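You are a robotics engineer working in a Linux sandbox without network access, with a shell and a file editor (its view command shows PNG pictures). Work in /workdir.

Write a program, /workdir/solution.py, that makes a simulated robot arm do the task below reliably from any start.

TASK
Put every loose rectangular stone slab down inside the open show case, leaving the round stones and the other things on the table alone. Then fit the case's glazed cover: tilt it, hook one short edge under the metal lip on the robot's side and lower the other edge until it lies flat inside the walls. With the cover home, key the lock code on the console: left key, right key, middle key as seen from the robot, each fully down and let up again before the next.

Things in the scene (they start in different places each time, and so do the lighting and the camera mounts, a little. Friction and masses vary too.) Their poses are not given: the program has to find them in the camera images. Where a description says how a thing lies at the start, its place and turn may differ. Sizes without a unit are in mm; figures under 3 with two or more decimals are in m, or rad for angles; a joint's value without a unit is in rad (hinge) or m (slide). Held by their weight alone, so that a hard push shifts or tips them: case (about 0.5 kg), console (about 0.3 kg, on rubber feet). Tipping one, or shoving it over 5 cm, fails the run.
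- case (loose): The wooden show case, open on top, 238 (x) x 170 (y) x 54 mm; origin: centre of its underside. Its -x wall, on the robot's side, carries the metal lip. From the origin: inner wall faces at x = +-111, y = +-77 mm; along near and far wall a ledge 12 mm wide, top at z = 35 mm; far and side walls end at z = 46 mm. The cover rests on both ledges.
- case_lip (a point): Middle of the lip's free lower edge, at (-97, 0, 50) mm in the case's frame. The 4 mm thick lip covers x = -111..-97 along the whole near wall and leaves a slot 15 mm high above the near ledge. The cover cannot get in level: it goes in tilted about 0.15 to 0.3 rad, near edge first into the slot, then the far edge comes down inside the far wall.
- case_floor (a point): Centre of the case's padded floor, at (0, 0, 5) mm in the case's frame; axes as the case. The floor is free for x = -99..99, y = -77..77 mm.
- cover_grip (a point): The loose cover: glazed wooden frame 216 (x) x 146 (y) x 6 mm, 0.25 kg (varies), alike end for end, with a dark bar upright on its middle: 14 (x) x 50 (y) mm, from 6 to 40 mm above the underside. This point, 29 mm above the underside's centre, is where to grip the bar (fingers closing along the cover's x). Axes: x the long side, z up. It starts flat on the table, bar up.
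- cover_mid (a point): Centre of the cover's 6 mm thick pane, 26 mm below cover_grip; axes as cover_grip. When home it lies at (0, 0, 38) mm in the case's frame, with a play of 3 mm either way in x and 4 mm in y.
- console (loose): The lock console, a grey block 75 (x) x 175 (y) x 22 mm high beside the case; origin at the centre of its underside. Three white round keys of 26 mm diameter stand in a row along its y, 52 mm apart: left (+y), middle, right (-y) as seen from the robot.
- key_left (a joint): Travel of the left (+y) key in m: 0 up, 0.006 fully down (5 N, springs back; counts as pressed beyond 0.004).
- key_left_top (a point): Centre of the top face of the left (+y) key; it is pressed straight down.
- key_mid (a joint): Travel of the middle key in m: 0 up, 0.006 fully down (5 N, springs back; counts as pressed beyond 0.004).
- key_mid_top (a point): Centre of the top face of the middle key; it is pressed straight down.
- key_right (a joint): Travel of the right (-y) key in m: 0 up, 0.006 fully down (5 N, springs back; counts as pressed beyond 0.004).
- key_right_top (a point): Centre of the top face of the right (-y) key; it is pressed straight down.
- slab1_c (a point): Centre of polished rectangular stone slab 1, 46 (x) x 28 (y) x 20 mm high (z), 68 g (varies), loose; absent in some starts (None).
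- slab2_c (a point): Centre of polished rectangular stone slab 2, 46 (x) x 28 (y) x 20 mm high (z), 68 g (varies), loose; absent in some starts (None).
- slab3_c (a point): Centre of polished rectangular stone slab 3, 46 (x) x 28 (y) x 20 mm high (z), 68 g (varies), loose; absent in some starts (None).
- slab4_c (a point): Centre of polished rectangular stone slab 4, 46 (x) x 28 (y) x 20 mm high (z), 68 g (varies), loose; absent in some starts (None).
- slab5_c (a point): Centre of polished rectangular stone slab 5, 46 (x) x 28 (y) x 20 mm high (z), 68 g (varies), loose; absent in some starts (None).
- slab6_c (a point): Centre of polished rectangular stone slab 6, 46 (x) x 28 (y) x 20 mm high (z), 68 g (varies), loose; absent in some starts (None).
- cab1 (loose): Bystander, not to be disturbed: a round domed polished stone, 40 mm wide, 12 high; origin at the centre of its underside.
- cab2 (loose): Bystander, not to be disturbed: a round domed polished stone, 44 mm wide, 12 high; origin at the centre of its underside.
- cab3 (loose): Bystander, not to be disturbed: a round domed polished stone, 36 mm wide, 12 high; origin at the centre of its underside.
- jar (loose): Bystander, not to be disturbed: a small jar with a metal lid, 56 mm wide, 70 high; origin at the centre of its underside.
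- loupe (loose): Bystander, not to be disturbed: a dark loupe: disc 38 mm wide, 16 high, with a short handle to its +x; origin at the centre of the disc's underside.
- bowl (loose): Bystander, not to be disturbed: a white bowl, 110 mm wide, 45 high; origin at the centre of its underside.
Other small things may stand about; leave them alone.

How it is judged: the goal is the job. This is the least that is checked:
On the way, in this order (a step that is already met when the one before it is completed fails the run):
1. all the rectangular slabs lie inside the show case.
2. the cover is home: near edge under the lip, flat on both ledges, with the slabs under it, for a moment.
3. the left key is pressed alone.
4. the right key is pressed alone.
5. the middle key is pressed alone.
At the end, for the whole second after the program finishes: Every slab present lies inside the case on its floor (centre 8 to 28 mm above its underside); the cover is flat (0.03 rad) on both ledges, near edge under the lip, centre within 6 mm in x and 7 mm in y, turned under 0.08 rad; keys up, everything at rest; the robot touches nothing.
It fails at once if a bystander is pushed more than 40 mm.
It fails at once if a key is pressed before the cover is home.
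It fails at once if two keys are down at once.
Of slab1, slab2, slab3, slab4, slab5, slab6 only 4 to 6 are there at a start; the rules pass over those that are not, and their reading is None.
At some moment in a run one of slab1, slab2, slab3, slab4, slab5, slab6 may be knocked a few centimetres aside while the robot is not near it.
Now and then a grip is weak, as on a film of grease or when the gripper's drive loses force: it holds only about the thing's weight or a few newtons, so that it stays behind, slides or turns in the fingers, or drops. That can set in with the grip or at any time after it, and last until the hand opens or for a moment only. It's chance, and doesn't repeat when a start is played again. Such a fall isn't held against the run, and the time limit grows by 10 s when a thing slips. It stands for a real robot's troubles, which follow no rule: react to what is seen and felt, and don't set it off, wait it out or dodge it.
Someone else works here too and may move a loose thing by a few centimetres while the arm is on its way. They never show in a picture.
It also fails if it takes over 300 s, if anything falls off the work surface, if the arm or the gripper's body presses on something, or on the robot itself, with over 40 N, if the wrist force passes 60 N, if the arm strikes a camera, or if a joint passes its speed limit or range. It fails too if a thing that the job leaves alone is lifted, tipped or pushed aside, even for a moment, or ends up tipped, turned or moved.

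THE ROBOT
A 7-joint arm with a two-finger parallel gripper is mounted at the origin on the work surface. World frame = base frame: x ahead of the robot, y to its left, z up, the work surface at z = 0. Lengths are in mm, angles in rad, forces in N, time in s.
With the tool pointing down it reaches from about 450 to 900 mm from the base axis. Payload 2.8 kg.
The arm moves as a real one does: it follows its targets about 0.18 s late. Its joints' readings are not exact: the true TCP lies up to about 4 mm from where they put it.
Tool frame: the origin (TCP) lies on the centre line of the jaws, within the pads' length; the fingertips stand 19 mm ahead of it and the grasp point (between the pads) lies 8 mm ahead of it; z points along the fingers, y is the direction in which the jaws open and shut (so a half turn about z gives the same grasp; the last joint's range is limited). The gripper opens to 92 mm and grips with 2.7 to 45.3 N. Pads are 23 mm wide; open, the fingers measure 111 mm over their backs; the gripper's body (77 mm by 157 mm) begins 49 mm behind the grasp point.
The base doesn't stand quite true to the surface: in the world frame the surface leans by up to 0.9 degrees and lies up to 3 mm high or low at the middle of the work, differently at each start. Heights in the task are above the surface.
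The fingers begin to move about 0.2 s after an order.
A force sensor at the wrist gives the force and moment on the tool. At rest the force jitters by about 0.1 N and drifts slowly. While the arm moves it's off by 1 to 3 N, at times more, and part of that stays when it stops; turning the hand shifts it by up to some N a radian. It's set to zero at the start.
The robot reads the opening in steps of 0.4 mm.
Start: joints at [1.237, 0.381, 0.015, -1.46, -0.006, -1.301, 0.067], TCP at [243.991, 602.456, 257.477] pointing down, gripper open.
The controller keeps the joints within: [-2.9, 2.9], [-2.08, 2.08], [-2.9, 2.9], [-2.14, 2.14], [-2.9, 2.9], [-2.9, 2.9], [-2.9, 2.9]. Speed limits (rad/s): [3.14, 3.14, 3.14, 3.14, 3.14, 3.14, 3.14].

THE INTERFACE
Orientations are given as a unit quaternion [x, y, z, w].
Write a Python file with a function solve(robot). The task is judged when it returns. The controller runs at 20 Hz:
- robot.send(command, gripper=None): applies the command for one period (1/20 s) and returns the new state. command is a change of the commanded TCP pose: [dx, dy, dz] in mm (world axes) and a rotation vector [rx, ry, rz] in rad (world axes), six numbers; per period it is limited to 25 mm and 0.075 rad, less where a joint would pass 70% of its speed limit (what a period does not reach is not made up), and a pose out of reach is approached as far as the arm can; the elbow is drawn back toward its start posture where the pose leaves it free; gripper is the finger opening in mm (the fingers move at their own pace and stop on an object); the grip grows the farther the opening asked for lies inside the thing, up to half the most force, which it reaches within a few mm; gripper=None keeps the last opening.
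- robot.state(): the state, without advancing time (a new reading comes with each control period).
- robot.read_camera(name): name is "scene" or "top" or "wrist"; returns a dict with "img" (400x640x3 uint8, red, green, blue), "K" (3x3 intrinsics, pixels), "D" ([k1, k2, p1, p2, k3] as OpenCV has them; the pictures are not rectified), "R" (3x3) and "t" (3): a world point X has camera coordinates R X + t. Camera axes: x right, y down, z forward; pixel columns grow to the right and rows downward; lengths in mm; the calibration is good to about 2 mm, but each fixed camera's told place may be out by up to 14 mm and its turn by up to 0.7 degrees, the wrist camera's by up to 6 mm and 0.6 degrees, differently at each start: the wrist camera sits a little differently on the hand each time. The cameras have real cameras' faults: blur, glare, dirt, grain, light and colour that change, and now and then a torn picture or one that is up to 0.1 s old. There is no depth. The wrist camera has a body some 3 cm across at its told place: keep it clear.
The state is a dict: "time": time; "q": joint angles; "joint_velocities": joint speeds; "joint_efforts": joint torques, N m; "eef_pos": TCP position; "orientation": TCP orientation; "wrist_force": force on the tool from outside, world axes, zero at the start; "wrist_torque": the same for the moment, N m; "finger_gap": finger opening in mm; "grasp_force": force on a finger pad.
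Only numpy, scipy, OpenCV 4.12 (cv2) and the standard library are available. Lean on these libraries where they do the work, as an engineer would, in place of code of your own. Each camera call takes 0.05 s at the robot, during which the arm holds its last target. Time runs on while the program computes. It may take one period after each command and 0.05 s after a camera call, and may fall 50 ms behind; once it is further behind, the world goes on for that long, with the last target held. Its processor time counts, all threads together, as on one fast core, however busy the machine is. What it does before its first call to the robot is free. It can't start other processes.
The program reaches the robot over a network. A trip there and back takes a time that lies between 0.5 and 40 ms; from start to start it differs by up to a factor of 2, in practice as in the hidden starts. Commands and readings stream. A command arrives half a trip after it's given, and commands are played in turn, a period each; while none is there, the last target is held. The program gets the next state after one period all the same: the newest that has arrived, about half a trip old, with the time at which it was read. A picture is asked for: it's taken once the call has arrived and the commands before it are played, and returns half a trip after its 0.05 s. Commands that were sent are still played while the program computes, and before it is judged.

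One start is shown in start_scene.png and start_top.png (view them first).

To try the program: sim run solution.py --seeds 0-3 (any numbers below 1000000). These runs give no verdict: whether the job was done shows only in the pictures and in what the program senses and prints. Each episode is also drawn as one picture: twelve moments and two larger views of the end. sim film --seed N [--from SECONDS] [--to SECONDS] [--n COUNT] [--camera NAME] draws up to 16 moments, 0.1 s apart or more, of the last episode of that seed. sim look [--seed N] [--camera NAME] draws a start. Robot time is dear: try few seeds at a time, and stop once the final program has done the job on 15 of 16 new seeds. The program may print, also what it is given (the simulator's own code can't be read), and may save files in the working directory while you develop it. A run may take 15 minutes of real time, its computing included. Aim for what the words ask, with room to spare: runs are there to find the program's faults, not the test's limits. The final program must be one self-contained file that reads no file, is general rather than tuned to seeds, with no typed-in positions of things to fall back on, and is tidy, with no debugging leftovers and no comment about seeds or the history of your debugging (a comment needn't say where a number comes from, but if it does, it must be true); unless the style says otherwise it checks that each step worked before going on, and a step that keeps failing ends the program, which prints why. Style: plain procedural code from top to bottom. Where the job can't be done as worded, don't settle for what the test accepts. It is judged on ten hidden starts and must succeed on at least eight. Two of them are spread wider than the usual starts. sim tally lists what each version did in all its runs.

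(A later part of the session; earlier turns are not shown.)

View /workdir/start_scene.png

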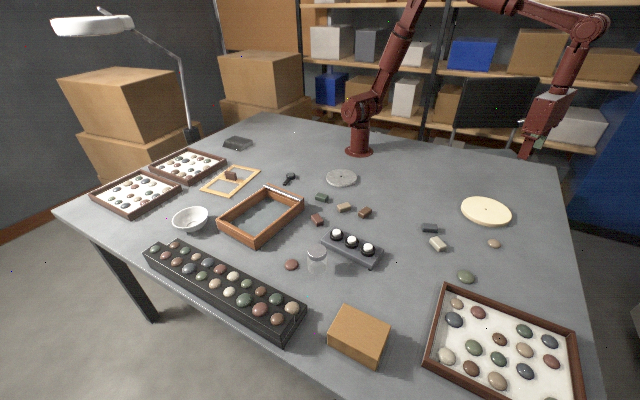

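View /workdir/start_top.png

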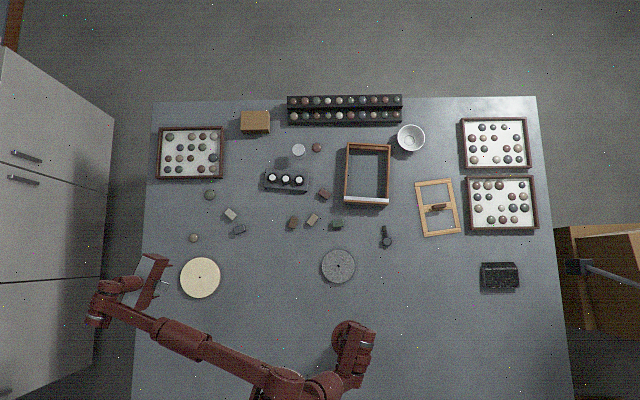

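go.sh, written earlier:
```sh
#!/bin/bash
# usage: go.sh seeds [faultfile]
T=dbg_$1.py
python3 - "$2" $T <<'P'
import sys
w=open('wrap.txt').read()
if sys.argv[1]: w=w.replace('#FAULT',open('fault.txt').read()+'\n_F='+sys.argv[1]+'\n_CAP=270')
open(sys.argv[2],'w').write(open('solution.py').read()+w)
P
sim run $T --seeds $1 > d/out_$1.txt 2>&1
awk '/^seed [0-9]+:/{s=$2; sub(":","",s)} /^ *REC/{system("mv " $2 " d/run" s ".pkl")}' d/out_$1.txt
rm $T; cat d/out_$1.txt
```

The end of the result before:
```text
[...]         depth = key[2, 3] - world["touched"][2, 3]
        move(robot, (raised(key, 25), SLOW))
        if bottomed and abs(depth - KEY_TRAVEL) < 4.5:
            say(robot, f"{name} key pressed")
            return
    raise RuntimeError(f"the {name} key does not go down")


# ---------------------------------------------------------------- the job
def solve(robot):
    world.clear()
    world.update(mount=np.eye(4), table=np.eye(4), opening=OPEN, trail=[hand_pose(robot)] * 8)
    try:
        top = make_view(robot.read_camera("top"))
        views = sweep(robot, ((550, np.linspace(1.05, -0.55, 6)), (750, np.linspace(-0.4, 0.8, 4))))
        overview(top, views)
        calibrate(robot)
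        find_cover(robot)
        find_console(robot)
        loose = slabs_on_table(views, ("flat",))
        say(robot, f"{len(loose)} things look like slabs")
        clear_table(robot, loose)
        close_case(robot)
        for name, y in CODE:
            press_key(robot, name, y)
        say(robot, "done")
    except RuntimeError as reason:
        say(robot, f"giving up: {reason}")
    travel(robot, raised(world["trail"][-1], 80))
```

```bash
cd /workdir && cat solution.py | sed -n 1,620p
```

```bash
cd /workdir && sed -n 620,1300p solution.py
```

```bash
cd /workdir && sim tally; cat go.sh; cat ends.py; nproc
```

```text
"""Put the stone slabs in the show case, fit its cover and key the lock code.

The top camera gives rough places for the case, the cover and the console; everything
else is measured with the wrist camera, just before it is needed. Lengths are in mm.
A pose is a 4x4 matrix. A hand pose sits at the TCP with z up along the fingers, y the
way the jaws shut and x toward the wrist camera.
"""
import itertools

import cv2
import numpy as np
from scipy.optimize import least_squares
from scipy.spatial.transform import Rotation

# A wooden thing is a list of boxes: x0, x1, y0, y1, z0, z1, and 1 if the box is wood.
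CASE = np.array([[-119, 119, 77, 85, 0, 46, 1], [-119, 119, -85, -77, 0, 46, 1],
                 [111, 119, -77, 77, 0, 46, 1], [-119, -111, -85, 85, 0, 54, 1],
                 [99, 111, -77, 77, 0, 35, 1], [-111, -99, -77, 77, 0, 35, 1],
                 [-111, -97, -85, 85, 50, 54, 0], [-99, 99, -77, 77, 0, 5, 0]], float)
COVER = np.array([[-108, 108, 55, 73, 0, 6, 1], [-108, 108, -73, -55, 0, 6, 1],
                  [90, 108, -55, 55, 0, 6, 1], [-108, -90, -55, 55, 0, 6, 1],
                  [-15, 15, -55, 55, 0, 6, 1], [-7, 7, -25, 25, 6, 40, 1],
                  [-90, 90, -55, 55, 0, 5.9, 0]], float)
CONSOLE = np.array([-38, 38, -88, 88, 0, 22], float)
SLAB = np.array([46.0, 28.0, 20.0])
SLAB_BOX = np.c_[-SLAB / 2, SLAB / 2].ravel()
MOST_SLABS, FEWEST_SLABS = 6, 4
FLOOR, LEDGE = 5.0, 35.0
SLOTS = [(x, y) for x in (60, 0, -60) for y in (-34, 34)]  # in the case's frame, far ones first
KEY_PITCH, KEY_RADIUS, KEY_TOP, KEY_TRAVEL = 52.0, 13.0, 44.5, 6.0
CODE = (("left", KEY_PITCH), ("right", -KEY_PITCH), ("middle", 0.0))

PERIOD = 0.05
LAG = 4  # periods by which the arm trails its target
TIP = 19.0  # fingertips below the TCP
OPEN = 92.0
TRAVEL = 100.0  # TCP height at which the fingers clear everything on the table
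FAST, CARRY, SLOW, CREEP = 400.0, 250.0, 90.0, 14.0  # mm/s
TURN = 1.2  # rad/s
REACH = (430.0, 860.0)
SHOULDER, WRIST, FOLDED = 211.0, 276.0, 482.0  # shoulder's height, wrist to TCP, least shoulder to wrist
COVER_TILT = 0.18

# How far a first guess may be off: x, y, z and the turns about them.
ON_TABLE = (10, 10, 0.3, 0.0005, 0.0005, 0.05)
ANYHOW = (15, 15, 20, 0.2, 0.2, 0.1)

world = {}  # what has been found out, and the arm's target


def say(robot, text):
    print(f"{robot.state()['time']:6.1f} s  {text}")


# ---------------------------------------------------------------- poses
def pose(xyz=(0, 0, 0), rotvec=(0, 0, 0)):
    T = np.eye(4)
    T[:3, :3] = Rotation.from_rotvec(rotvec).as_matrix()
    T[:3, 3] = xyz
    return T


def planar(x, y, z, yaw=0.0):
    return pose((x, y, z), (0, 0, yaw))


def apply(T, points):
    return np.asarray(points, float) @ T[:3, :3].T + T[:3, 3]


def inv(T):
    return np.linalg.inv(T)


def yaw_of(T):
    return np.arctan2(T[1, 0], T[0, 0])


def tilt_of(T):
    return np.arccos(min(T[2, 2], 1.0))


def bearing(T):
    return np.arctan2(T[1, 3], T[0, 3])


def nearest_yaw(yaw, wanted):
    """The yaw or its half turn, whichever is nearer the wanted one."""
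    return wanted + (yaw - wanted + np.pi / 2) % np.pi - np.pi / 2


def difference(A, B):
    """Shift and rotation vector, in world axes, that take pose A to pose B."""
    return np.r_[B[:3, 3] - A[:3, 3], Rotation.from_matrix(B[:3, :3] @ A[:3, :3].T).as_rotvec()]


def distance(A, B):
    return np.linalg.norm(A[:3, 3] - B[:3, 3])


def nudged(T, d):
    N = pose(T[:3, 3] + d[:3], d[3:6])
    N[:3, :3] = N[:3, :3] @ T[:3, :3]
    return N


def raised(T, dz):
    return planar(0, 0, dz) @ T


def corners(box, margin=0.0):
    return np.array(list(itertools.product(*(box[:6].reshape(3, 2) + (-margin, margin)))))


def on_table(T, z=0.0, yaw=None):
    """The pose z above the table at T's place, with T's yaw unless one is given."""
    x, y, _ = apply(inv(world["table"]), T[:3, 3])
    return world["table"] @ planar(x, y, z, yaw_of(T) if yaw is None else yaw)


def over(T, frame, half_x, half_y):
    """Whether T lies over a rectangle about a frame's origin."""
    x, y, _ = apply(inv(frame), T[:3, 3])
    return abs(x) < half_x and abs(y) < half_y


# ---------------------------------------------------------------- moving
def hand_pose(robot):
    state = robot.state()
    turn = Rotation.from_quat(state["orientation"]) * Rotation.from_euler("x", np.pi)
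    return pose(state["eef_pos"], turn.as_rotvec())


def force(robot):
    return np.array(robot.state()["wrist_force"], float)


def gap(robot):
    return robot.state()["finger_gap"]


def within_reach(hand):
    """The hand pose, leaned outward about the pads if the elbow cannot fold far enough for it."""
    wrist = apply(hand, (0, 0, WRIST)) - (0, 0, SHOULDER)
    lacking = np.sqrt(max(FOLDED ** 2 - wrist[2] ** 2, 0)) - np.hypot(*wrist[:2])
    if lacking <= 0:
        return hand
    lean = min(1.05 * lacking / WRIST, 0.5) * np.array([-np.sin(bearing(hand)), np.cos(bearing(hand)), 0])
    return nudged(hand @ planar(0, 0, -10), np.r_[0, 0, 0, lean]) @ planar(0, 0, 10)


def step(robot, target, trim=True):
    """Send one period's target, and trim away the arm's standing error across its way."""
    trail = world["trail"]
    command = difference(trail[-1], target)
    going = difference(trail[0], target)
    length = np.linalg.norm(going[:3])
    if trim and length < 50 and np.linalg.norm(going[3:]) < 0.06:
        error = difference(hand_pose(robot), trail[-LAG])
        for part, still in ((slice(0, 3), 0.3), (slice(3, 6), 0.002)):
            size = np.linalg.norm(going[part])
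            if size > still:
                error[part] -= going[part] * (error[part] @ going[part]) / size ** 2
        command += 0.07 * np.clip(error, -3, 3)
    world["trail"] = trail[1:] + [target]
    robot.send(command, world["opening"])


def wait(robot, seconds, trim=True):
    for _ in range(round(seconds / PERIOD)):
        step(robot, world["trail"][-1], trim)


def settle(robot, within=1.0, longest=1.5):
    """Wait until the hand rests at its target."""
    wait(robot, 0.3)
    for _ in range(round(longest / PERIOD)):
        before = hand_pose(robot)
        wait(robot, PERIOD)
        now = hand_pose(robot)
        if distance(now, world["trail"][-1]) < within and distance(now, before) < 0.5:
            return


def move(robot, *legs, guard=None, side_guard=10, stop=None):
    """Go smoothly through legs of (pose, speed); False if stopped on the way.

    With a guard, the hand stops where the force has changed by that many newtons upward or
    by side_guard sideways. It also stops where stop() says so.
    """
    def numbers(T):
        return np.r_[T[:3, 3], Rotation.from_matrix(T[:3, :3]).as_euler("xyz")]

    path = [numbers(world["trail"][-1])]
    for target, speed in legs:
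        d = numbers(target) - path[-1]
        seconds = max(np.linalg.norm(d[:3]) / speed, np.linalg.norm(d[3:]) / min(TURN, speed / 150))
        path.extend(np.linspace(path[-1], path[-1] + d, int(seconds / PERIOD) + 2)[1:])
    window = np.hanning(9)[1:-1] / np.hanning(9).sum()
    path = np.pad(path, ((6, 6 + (LAG + 1 if guard else 0)), (0, 0)), "edge")
    path = np.transpose([np.convolve(column, window, "valid") for column in path.T])
    rest = force(robot)
    for p in path[1:]:
        step(robot, within_reach(pose(p[:3], Rotation.from_euler("xyz", p[3:]).as_rotvec())))
        push = force(robot) - rest
        if guard and (push[2] > guard or np.linalg.norm(push[:2]) > side_guard):
            world["touched"] = hand_pose(robot)
            step(robot, world["touched"], trim=False)
            wait(robot, 0.2, trim=False)
            return False
        if stop and stop():
            return False
    return True


def travel(robot, target, within=4.0):
    """Go to a pose above the table, rising clear of things first."""
    here = world["trail"][-1]
    clear = on_table(here, TRAVEL)[2, 3] - here[2, 3]
    rise = [(raised(here, clear), CARRY)] if clear > 15 else []
    move(robot, *rise, (target, FAST))
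    settle(robot, within)


def set_fingers(robot, opening):
    """Order an opening and wait until the fingers have stopped."""
    world["opening"] = opening
    wait(robot, 0.3, trim=False)
    for _ in range(20):
        before = gap(robot)
        wait(robot, 0.1, trim=False)
        if abs(gap(robot) - before) < 0.5:
            return


# ---------------------------------------------------------------- pictures
def make_view(shot, hand=None, opening=None):
    """An undistorted, white-balanced picture with its camera; hand and opening go with the wrist's."""
    K = np.array(shot["K"], float)
    raw = cv2.medianBlur(np.asarray(shot["img"]), 3)
    maps = cv2.initUndistortRectifyMap(K, np.array(shot["D"], float), None, K, raw.shape[1::-1], cv2.CV_32FC1)
    img = cv2.remap(raw.astype(np.float32), *maps, cv2.INTER_LINEAR, borderMode=cv2.BORDER_REPLICATE)
    usable = cv2.remap(np.ones(raw.shape[:2], np.uint8), *maps, cv2.INTER_NEAREST)
    told = np.eye(4)
    told[:3, :3], told[:3, 3] = shot["R"], shot["t"]
    view = {"K": K, "told": told, "hand": hand, "usable": usable}
    if hand is not None:
        g = opening / 2
        for side in (-1, 1):
            finger = ((g - 4, -TIP), (g + 10, -TIP), (g - 4, 40), (g + 16, 40))
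            hide(view, hand, [(x, side * y, z) for x in (-14, 14) for y, z in finger])
            hide(view, hand, corners(np.array([0, 17, side * g, side * (g + 45), 38, 45])))
        usable[340:] = 0  # the gripper's body
    typical = np.median(img[::4, ::4][usable[::4, ::4] > 0], axis=0)
    view["img"] = img = img * (140 / np.maximum(typical, 20))
    view["grey"] = img.mean(2)
    view["wood"] = cv2.GaussianBlur(0.8 * img[..., 0] + 0.2 * img[..., 1] - img[..., 2], (0, 0), 0.8)
    return view


def look(robot):
    shot = robot.read_camera("wrist")
    return make_view(shot, hand_pose(robot), gap(robot))


def look_at(robot, T, height, yaw, offset=(0, 0)):
    """Take a wrist picture from a height, with T's place in the middle."""
    spot = on_table(T, height, yaw) @ planar(offset[0] + 0.28 * height - 42, offset[1] + 10, 0)
    radius = np.hypot(*spot[:2, 3])
    spot[:2, 3] *= np.clip(radius, REACH[0], REACH[1] - 0.2 * height) / radius
    travel(robot, spot)
    return look(robot)


def extrinsic(view):
    """World to camera, with the wrist camera's measured mounting error taken out."""
    return view["told"] if view["hand"] is None else world["mount"] @ view["told"]


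def project(view, points, E=None):
    p = apply(extrinsic(view) if E is None else E, points) @ view["K"].T
    return p[..., :2] / np.maximum(p[..., 2:], 1.0)


def hide(view, T, points):
    """Mark what lies behind the convex hull of the points as unusable."""
    px = project(view, apply(T, points)).round().astype(np.int32)
    cv2.fillConvexPoly(view["usable"], cv2.convexHull(px), 0)


def hide_held(view, held):
    for box, in_hand in held:
        hide(view, view["hand"] @ in_hand, corners(box, 2))


def sample(image, px):
    flat = px.reshape(len(px), -1, 2).astype(np.float32)
    return cv2.remap(image, flat, None, cv2.INTER_LINEAR).reshape(px.shape[:-1] + image.shape[2:])


def rectify(view, image, frame, half, cell):
    """The image resampled on the square +-half of a frame's xy plane; columns run along x."""
    grid = np.array([[cell, 0, -half], [0, cell, -half], [0, 0, 0], [0, 0, 1.0]])
    H = view["K"] @ (extrinsic(view) @ frame @ grid)[:3]
    n = int(2 * half / cell) + 1
    return cv2.warpPerspective(image, H, (n, n), flags=cv2.INTER_LINEAR | cv2.WARP_INVERSE_MAP)


def match(view, image, frame, half, cell, drawing, yaws):
    """Best place in a frame's plane for a drawing (+1 bright, -1 dark, 0 either): correlation, pose."""
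    usable = rectify(view, view["usable"], frame, half, cell) > 0
    flat = rectify(view, image, frame, half, cell)
    best = (0.0, frame)
    if not usable.any():
        return best
    flat[~usable] = np.median(flat[usable])
    n = int(165 / cell)
    y, x = np.mgrid[-n:n + 1, -n:n + 1] * cell
    for yaw in yaws:
        c, s = np.cos(yaw), np.sin(yaw)
        template = drawing(c * x + s * y, c * y - s * x).astype(np.float32)
        support = (template != 0).astype(np.float32)
        template = support * (template - template[support > 0].mean())
        mean, square = (cv2.filter2D(f, -1, support / support.sum()) for f in (flat, flat * flat))
        spread = np.sqrt((np.maximum(square - mean * mean, 0) + 25) * support.sum())
        score = cv2.filter2D(flat, -1, template / np.linalg.norm(template)) / spread
        _, top, _, (col, row) = cv2.minMaxLoc(score)
        if top > best[0]:
            best = (top, frame @ planar(col * cell - half, row * cell - half, 0, yaw))
    return best


def draw_case(x, y):
    d = np.maximum(abs(x) - 119, abs(y) - 85)
    return np.where((d < 0) & (d > -13), 1, np.where(d < 16, -1, 0))


def draw_cover(x, y):
    d = np.maximum(abs(x) - 108, abs(y) - 73)
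    return np.where((d < 0) & ((d > -18) | (abs(x) < 15)), 1, np.where(d < 12, -1, 0))


def draw_keys(x, y):
    r = np.hypot(x, np.minimum(abs(y), abs(abs(y) - KEY_PITCH)))
    return np.where(r < KEY_RADIUS, 1, np.where(r < KEY_RADIUS + 7, -1, 0))


def overview(top, sweep_views):
    """Note rough poses of the case, the cover and the console: from the top picture, else the sweep."""
    facing = np.arange(-1.0, 1.01, 0.1)
    for name, layer, z, cell, drawing, yaws, enough in (
            ("case", "wood", 46, 6, draw_case, facing, 0.45),
            ("cover", "wood", 6, 6, draw_cover, np.arange(0, np.pi, 0.1), 0.55),
            ("console", "grey", KEY_TOP, 4, draw_keys, facing, 0.65)):
        found = [match(top, top[layer], planar(560, 0, z), 560, cell, drawing, yaws)]
        if found[0][0] < enough:
            found += [match(v, v[layer], on_table(v["hand"], z, 0), 300, cell, drawing, yaws) for v in sweep_views]
        score, T = max(found, key=lambda f: f[0])
        if score < 0.75 * enough:
            raise RuntimeError(f"no camera shows the {name}")
        world[name] = on_table(T)


# ---------------------------------------------------------------- fitting the outline of wooden things
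def edge_points(boxes):
    """Points along the level edges of the boxes, and the edges' directions."""
    points, directions = [], []
    for box in boxes:
        for axis, across, z in itertools.product((0, 1), (0, 1), box[4:6]):
            along = np.arange(box[2 * axis] + 3, box[2 * axis + 1] - 2, 5.0)
            p = np.full((len(along), 3), z)
            p[:, axis], p[:, 1 - axis] = along, box[2 - 2 * axis + across]
            points.append(p)
            directions.append(np.tile(np.eye(3)[axis], (len(p), 1)))
    return np.vstack(points), np.vstack(directions)


def cast(view, things, px):
    """For each pixel: the depth of the first box hit, whether it is wood, and which way its face looks."""
    rays = np.c_[px, np.ones(len(px))] @ inv(view["K"]).T
    depth, wood, face = np.full(len(px), np.inf), np.zeros(len(px), bool), np.full(len(px), -1)
    for k, (boxes, T) in enumerate(things):
        camera = inv(extrinsic(view) @ T)
        slopes = 1 / (camera[:3, :3] @ rays.T + 1e-12)
        for box in boxes:
            a, b = ((box[i:6:2] - camera[:3, 3])[:, None] * slopes for i in (0, 1))
            near = np.minimum(a, b)
            enter = near.max(0)
            hit = (enter <= np.maximum(a, b).min(0)) & (enter < depth)
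            depth[hit], wood[hit], face[hit] = enter[hit], box[6] > 0, 3 * k + near[:, hit].argmax(0)
    return depth, wood, face


def find_edges(view, boxes, T, reach, others=()):
    """Search up to reach pixels either way for the borders between wood and anything else.

    Returns the model points, the pixels found for them, the normals, and the directions
    of the edges at all the points sought and at those found.
    """
    points, directions = edge_points(boxes)
    px = project(view, apply(T, points))
    along = project(view, apply(T, points + directions)) - px
    along /= np.linalg.norm(along, axis=1, keepdims=True) + 1e-9
    normal = along[:, ::-1] * (1, -1)
    hits = cast(view, [(boxes, T), *others], np.vstack([px + k * normal for k in (-4, -0.2, 0.2, 4)]))
    depth, wood, face = (h.reshape(4, -1) for h in hits)
    keep = abs(depth[1:3] - apply(extrinsic(view) @ T, points)[:, 2]).min(0) < 3
    keep &= (wood[1] != wood[2]) & (wood[0] == wood[1]) & (wood[2] == wood[3])
    if reach < 6:  # a sliver of a side face blurs into the edge beside it
        keep &= np.where(wood[1], face[0] == face[1], face[2] == face[3])
    normal[wood[1]] *= -1
    for k in (-4, 4):
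        keep &= sample(view["usable"], px + k * normal) > 0
    points, px, along, normal, axes = points[keep], px[keep], along[keep], normal[keep], directions[keep, :2]
    if not len(px):
        return points, px, normal, (axes, axes)
    offsets = np.arange(-reach - 2, reach + 3.0)
    lines = px[:, None] + offsets[:, None] * normal[:, None]
    profile = np.mean([sample(view["wood"], lines + k * along[:, None]) for k in (-2, 0, 2)], axis=0)
    slope = (profile[:, 2:] - profile[:, :-2]) * (sample(view["usable"], lines)[:, 1:-1] > 0)
    liking = np.exp(-0.5 * (offsets[2:-2] / reach) ** 2)
    i, rows = (slope[:, 1:-1] * liking).argmax(1) + 1, np.arange(len(px))
    a, b, c = slope[rows, i - 1], slope[rows, i], slope[rows, i + 1]
    shift = offsets[1:-1][i] + np.clip(0.5 * (c - a) / np.maximum(2 * b - a - c, 1e-6), -1, 1)
    good = b > 1.8
    return points[good], (px + shift[:, None] * normal)[good], normal[good], (axes, axes[good])


def edge_errors(view, T, edges, E=None):
    points, found, normal, _ = edges
    return ((project(view, apply(T, points), E) - found) * normal).sum(1)


def share_that_fits(errors, edges):
    """The share of the outline that fits; low too if only the edges running one way do."""
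    sought, found = (np.vstack([e[3][k] for e in edges]) for k in (0, 1))
    sought, fitting = sought.sum(0), found[abs(errors) < 2].sum(0)
    return min(fitting.sum() / max(sought.sum(), 40), 0.25 + ((fitting + 3) / (sought + 3)).min())


def fit_wood(views, boxes, start, doubt, others=(), reaches=(16, 9, 5, 3)):
    """Fit a pose to the outline in the views: the share of the outline that fits, and the pose.

    A seventh unknown takes up the pixels by which glare makes the wood look wider.
    """
    d, doubt = np.zeros(7), np.array([*doubt, 0.7])
    for reach in reaches:
        edges = [find_edges(v, boxes, nudged(start, d * doubt), reach, others) for v in views]

        def errors(x):
            T = nudged(start, x * doubt)
            return np.concatenate([edge_errors(v, T, e) for v, e in zip(views, edges)]) - x[6] * doubt[6]

        scale = max(reach / 4, 0.8)
        d = least_squares(lambda x: np.r_[errors(x) / scale, np.repeat(x, 25) / 4], d,
                          loss="cauchy", max_nfev=6).x
    return share_that_fits(errors(d), edges), nudged(start, d * doubt)


def fit_mount(views, starts):
    """Fit the wrist camera's mounting error and the case's pose together: share that fits, pose."""
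    doubt = np.array([4, 4, 4, 0.006, 0.006, 0.006, 20, 20, 3, 0.01, 0.01, 0.05])
    d, case = np.zeros(12), starts[0]
    for _ in range(2):
        edges = [find_edges(v, CASE, T, 4) for v, T in zip(views, starts)]

        def errors(x):
            mount, T = nudged(np.eye(4), (x * doubt)[:6]), nudged(case, (x * doubt)[6:])
            return np.concatenate([edge_errors(v, T, e, mount @ v["told"]) for v, e in zip(views, edges)])

        d = least_squares(lambda x: np.r_[errors(x) / 1.5, np.repeat(x, 25) / 2], d,
                          loss="soft_l1", max_nfev=15).x
        world["mount"] = nudged(np.eye(4), (d * doubt)[:6])
        starts = [nudged(case, (d * doubt)[6:])] * len(views)
    return share_that_fits(errors(d), edges), starts[0]


def case_in(view, doubt=ON_TABLE):
    """The case in a picture taken near where it last stood: share that fits, pose."""
    share, T = fit_wood([view], CASE, on_table(world["case"]), doubt)
    if share > 0.85:
        return share, T
    rough = match(view, view["wood"], on_table(world["case"], 46), 220, 4, draw_case, np.arange(-0.4, 0.41, 0.08))[1]
    fits = [(share, T), fit_wood([view], CASE, on_table(rough), doubt, reaches=(30, 16, 9, 5, 3))]
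    fits.append(fit_wood([view], CASE, on_table(world["case"]), doubt, reaches=(50, 30, 16, 9, 5, 3)))
    return max(fits, key=lambda f: f[0])


def find_case(robot, yaw=None, held=()):
    """Look at the whole case, past any (box, pose in the hand) held, and note its pose; returns the picture."""
    for height in (250, 320, 280):
        view = look_at(robot, world["case"], height, yaw_of(world["case"]) if yaw is None else yaw)
        hide_held(view, held)
        share, T = case_in(view)
        if share > 0.65 and distance(T, world["case"]) < 90:
            world["case"] = T
            return view
    raise RuntimeError("the case is not to be seen where it stood")


def case_unmoved(view):
    """Check the case against a close picture that shows part of it, and refine its pose."""
    share, T = fit_wood([view], CASE, world["case"], (2, 2, 0.3, 0.0005, 0.0005, 0.005), reaches=(12, 5, 3))
    if share < 0.6 or distance(T, world["case"]) > 4:
        return False
    world["case"] = T
    return True


def calibrate(robot):
    """Measure the wrist camera's mount and the table's plane on the empty case."""
    rough = (10, 10, 5, 0.01, 0.01, 0.05)
    for _ in range(4):
        views, starts = [], []
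        for height, turn in ((290, 0), (220, 1.5), (220, -1.5), (200, 0)):
            views.append(look_at(robot, world["case"], height, bearing(world["case"]) + turn))
            share, T = case_in(views[-1], rough)
            starts.append(T)
            if share > 0.6:
                world["case"] = T
        if np.hypot(*difference(starts[0], starts[-1])[:2]) < 6:  # or else someone has moved the case
            share, case = fit_mount(views, starts)
            if share > 0.8:
                break
        world["mount"] = np.eye(4)
    else:
        raise RuntimeError("the pictures of the case do not agree with each other")

    # Pictures cannot tell how high the camera sits on the hand; touching the case's floor does.
    world["opening"] = 0.0
    floor = case @ planar(0, 0, FLOOR + TIP)
    travel(robot, raised(floor, 70))
    if not move(robot, (raised(floor, 12), 1.5 * SLOW), guard=8):
        raise RuntimeError("something is in the way inside the case")
    wait(robot, 0.2)
    if move(robot, (raised(floor, -14), CREEP), guard=2.5):
        raise RuntimeError("the case's floor is not where it was seen")
    error = world["touched"][2, 3] - floor[2, 3]
    move(robot, (raised(floor, 70), CARRY))
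    world["opening"] = OPEN
    world["mount"] = pose(-error * extrinsic(views[0])[:3, 2]) @ world["mount"]
    world["case"] = raised(case, error)
    world["table"] = world["case"] @ planar(0, 0, 0, -yaw_of(case))
    say(robot, f"wrist camera calibrated, {np.linalg.norm(world['mount'][:3, 3]):.1f} mm from its told place")


# ---------------------------------------------------------------- finding slabs
LYING = {"flat": pose((0, 0, 10)), "on its side": pose((0, 0, 14), (np.pi / 2, 0, 0)),
         "on end": pose((0, 0, 23), (0, np.pi / 2, 0))}
EDGE_AXES = np.repeat(np.eye(3), 4, axis=0)
EDGE_SIDES = np.array([np.insert(s, a, 0) for a in range(3) for s in itertools.product((-1, 1), repeat=2)])
FACE_GRID = np.array(list(itertools.product(np.linspace(-0.6, 0.6, 4), repeat=2)))


def add_edge_field(view):
    """Add log brightness and colour, and per pixel an edge's clearness times cos, sin of twice its angle."""
    if "edges" in view:
        return
    r, g, b = cv2.split(np.log(view["img"] + 15))
    tones = cv2.GaussianBlur(cv2.merge([(r + g + b) / 3, 2.4 * (r - g), r + g - 2 * b]), (0, 0), 0.9)
    gx, gy = cv2.Sobel(tones, -1, 1, 0, scale=1 / 8), cv2.Sobel(tones, -1, 0, 1, scale=1 / 8)
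    ones = np.ones((1, 3), np.float32)
    c, s = cv2.transform(gx * gx - gy * gy, ones), cv2.transform(2 * gx * gy, ones)
    square = np.hypot(c, s) + 1e-12
    strength = np.sqrt(square)
    clear = strength / (strength + 0.2 * cv2.GaussianBlur(strength, (0, 0), 4) + 0.014)
    gain = np.minimum(clear / 0.62, 1) ** 2 * view["usable"] / square
    view["tones"], view["edges"] = tones, cv2.merge([c * gain, s * gain, view["usable"].astype(np.float32)])


def slab_scores(view, R, centre):
    """How well each of many slab poses fits the picture, 0 to 1: all edges there and the top plain."""
    add_edge_field(view)
    E = extrinsic(view)
    R, centre = E[:3, :3] @ R, apply(E, centre)
    half = SLAB / 2 - 1.5  # the edges are rounded
    eye = -np.einsum("nij,ni->nj", R, centre)
    up = abs(eye[0]).argmax()
    top = np.sign(eye[0, up])
    model = np.vstack([EDGE_SIDES - 0.8 * EDGE_AXES, EDGE_SIDES + 0.8 * EDGE_AXES, np.insert(FACE_GRID, up, top, 1)])
    p = ((model * half) @ R.transpose(0, 2, 1) + centre[:, None]) @ view["K"].T
    px = (p[..., :2] / p[..., 2:]).astype(np.float32)
    start, run = px[:, :12], px[:, 12:24] - px[:, :12]
    length = np.hypot(run[..., 0], run[..., 1]) + 1e-6
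    field = sample(view["edges"], start[:, :, None] + np.linspace(0, 1, 7)[:, None] * run[:, :, None])
    c, s = (run[..., 1] ** 2 - run[..., 0] ** 2) / length ** 2, -2 * run[..., 0] * run[..., 1] / length ** 2
    clear = np.hypot(field[..., 0], field[..., 1]) + 1e-4
    aligned = np.maximum(field[..., 0] * c[..., None] + field[..., 1] * s[..., None], 0) / clear
    agree = (clear * aligned ** 6).sum(2) / np.maximum(field[..., 2].sum(2), 3)
    faces_seen = (eye[:, None] * EDGE_SIDES > half).sum(2)
    weight = np.array([0, 1, 0.6])[faces_seen] * length * np.where(EDGE_SIDES[:, up] == top, 1, 0.3)
    outline = np.exp((np.log(agree + 0.01) * weight).sum(1) / weight.sum(1))
    mottle = np.linalg.norm(sample(view["tones"], px[:, 24:]).std(1) * (0.4, 1, 1), axis=1)  # shadows may cross it
    return outline / (1 + (mottle / 0.12) ** 2)


def fit_slab(views, start, spread, count=72, rounds=4):
    """Random search around a pose, narrowing on the best tries: score, pose."""
    rng = np.random.default_rng(0)
    mean, spread, best = np.zeros(6), np.array(spread, float), (0.0, start)
    for _ in range(rounds):
        d = mean + spread * rng.standard_normal((count, 6))
        d[0] = mean
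        R = Rotation.from_rotvec(d[:, 3:]).as_matrix() @ start[:3, :3]
        scores = np.mean([slab_scores(v, R, start[:3, 3] + d[:, :3]) for v in views], axis=0)
        order = np.argsort(-scores)[:count // 12]
        if scores[order[0]] > best[0]:
            best = (scores[order[0]], nudged(start, d[order[0]]))
        mean, spread = d[order[:len(order) // 2]].mean(0), 0.7 * d[order].std(0) + 0.2 * spread
    return best


def slab_guesses(view, ground, half, lying, count):
    """Poses on a ground plane where the picture has edges like those of a slab's top face."""
    add_edge_field(view)
    cell, border = 2.0, 16
    size = abs(lying[:3, :3]) @ SLAB
    frame = ground @ planar(0, 0, size[2] - 1)
    field = cv2.GaussianBlur(rectify(view, view["edges"], frame, half, cell)[..., :2], (0, 0), 0.7)
    n = len(field)
```

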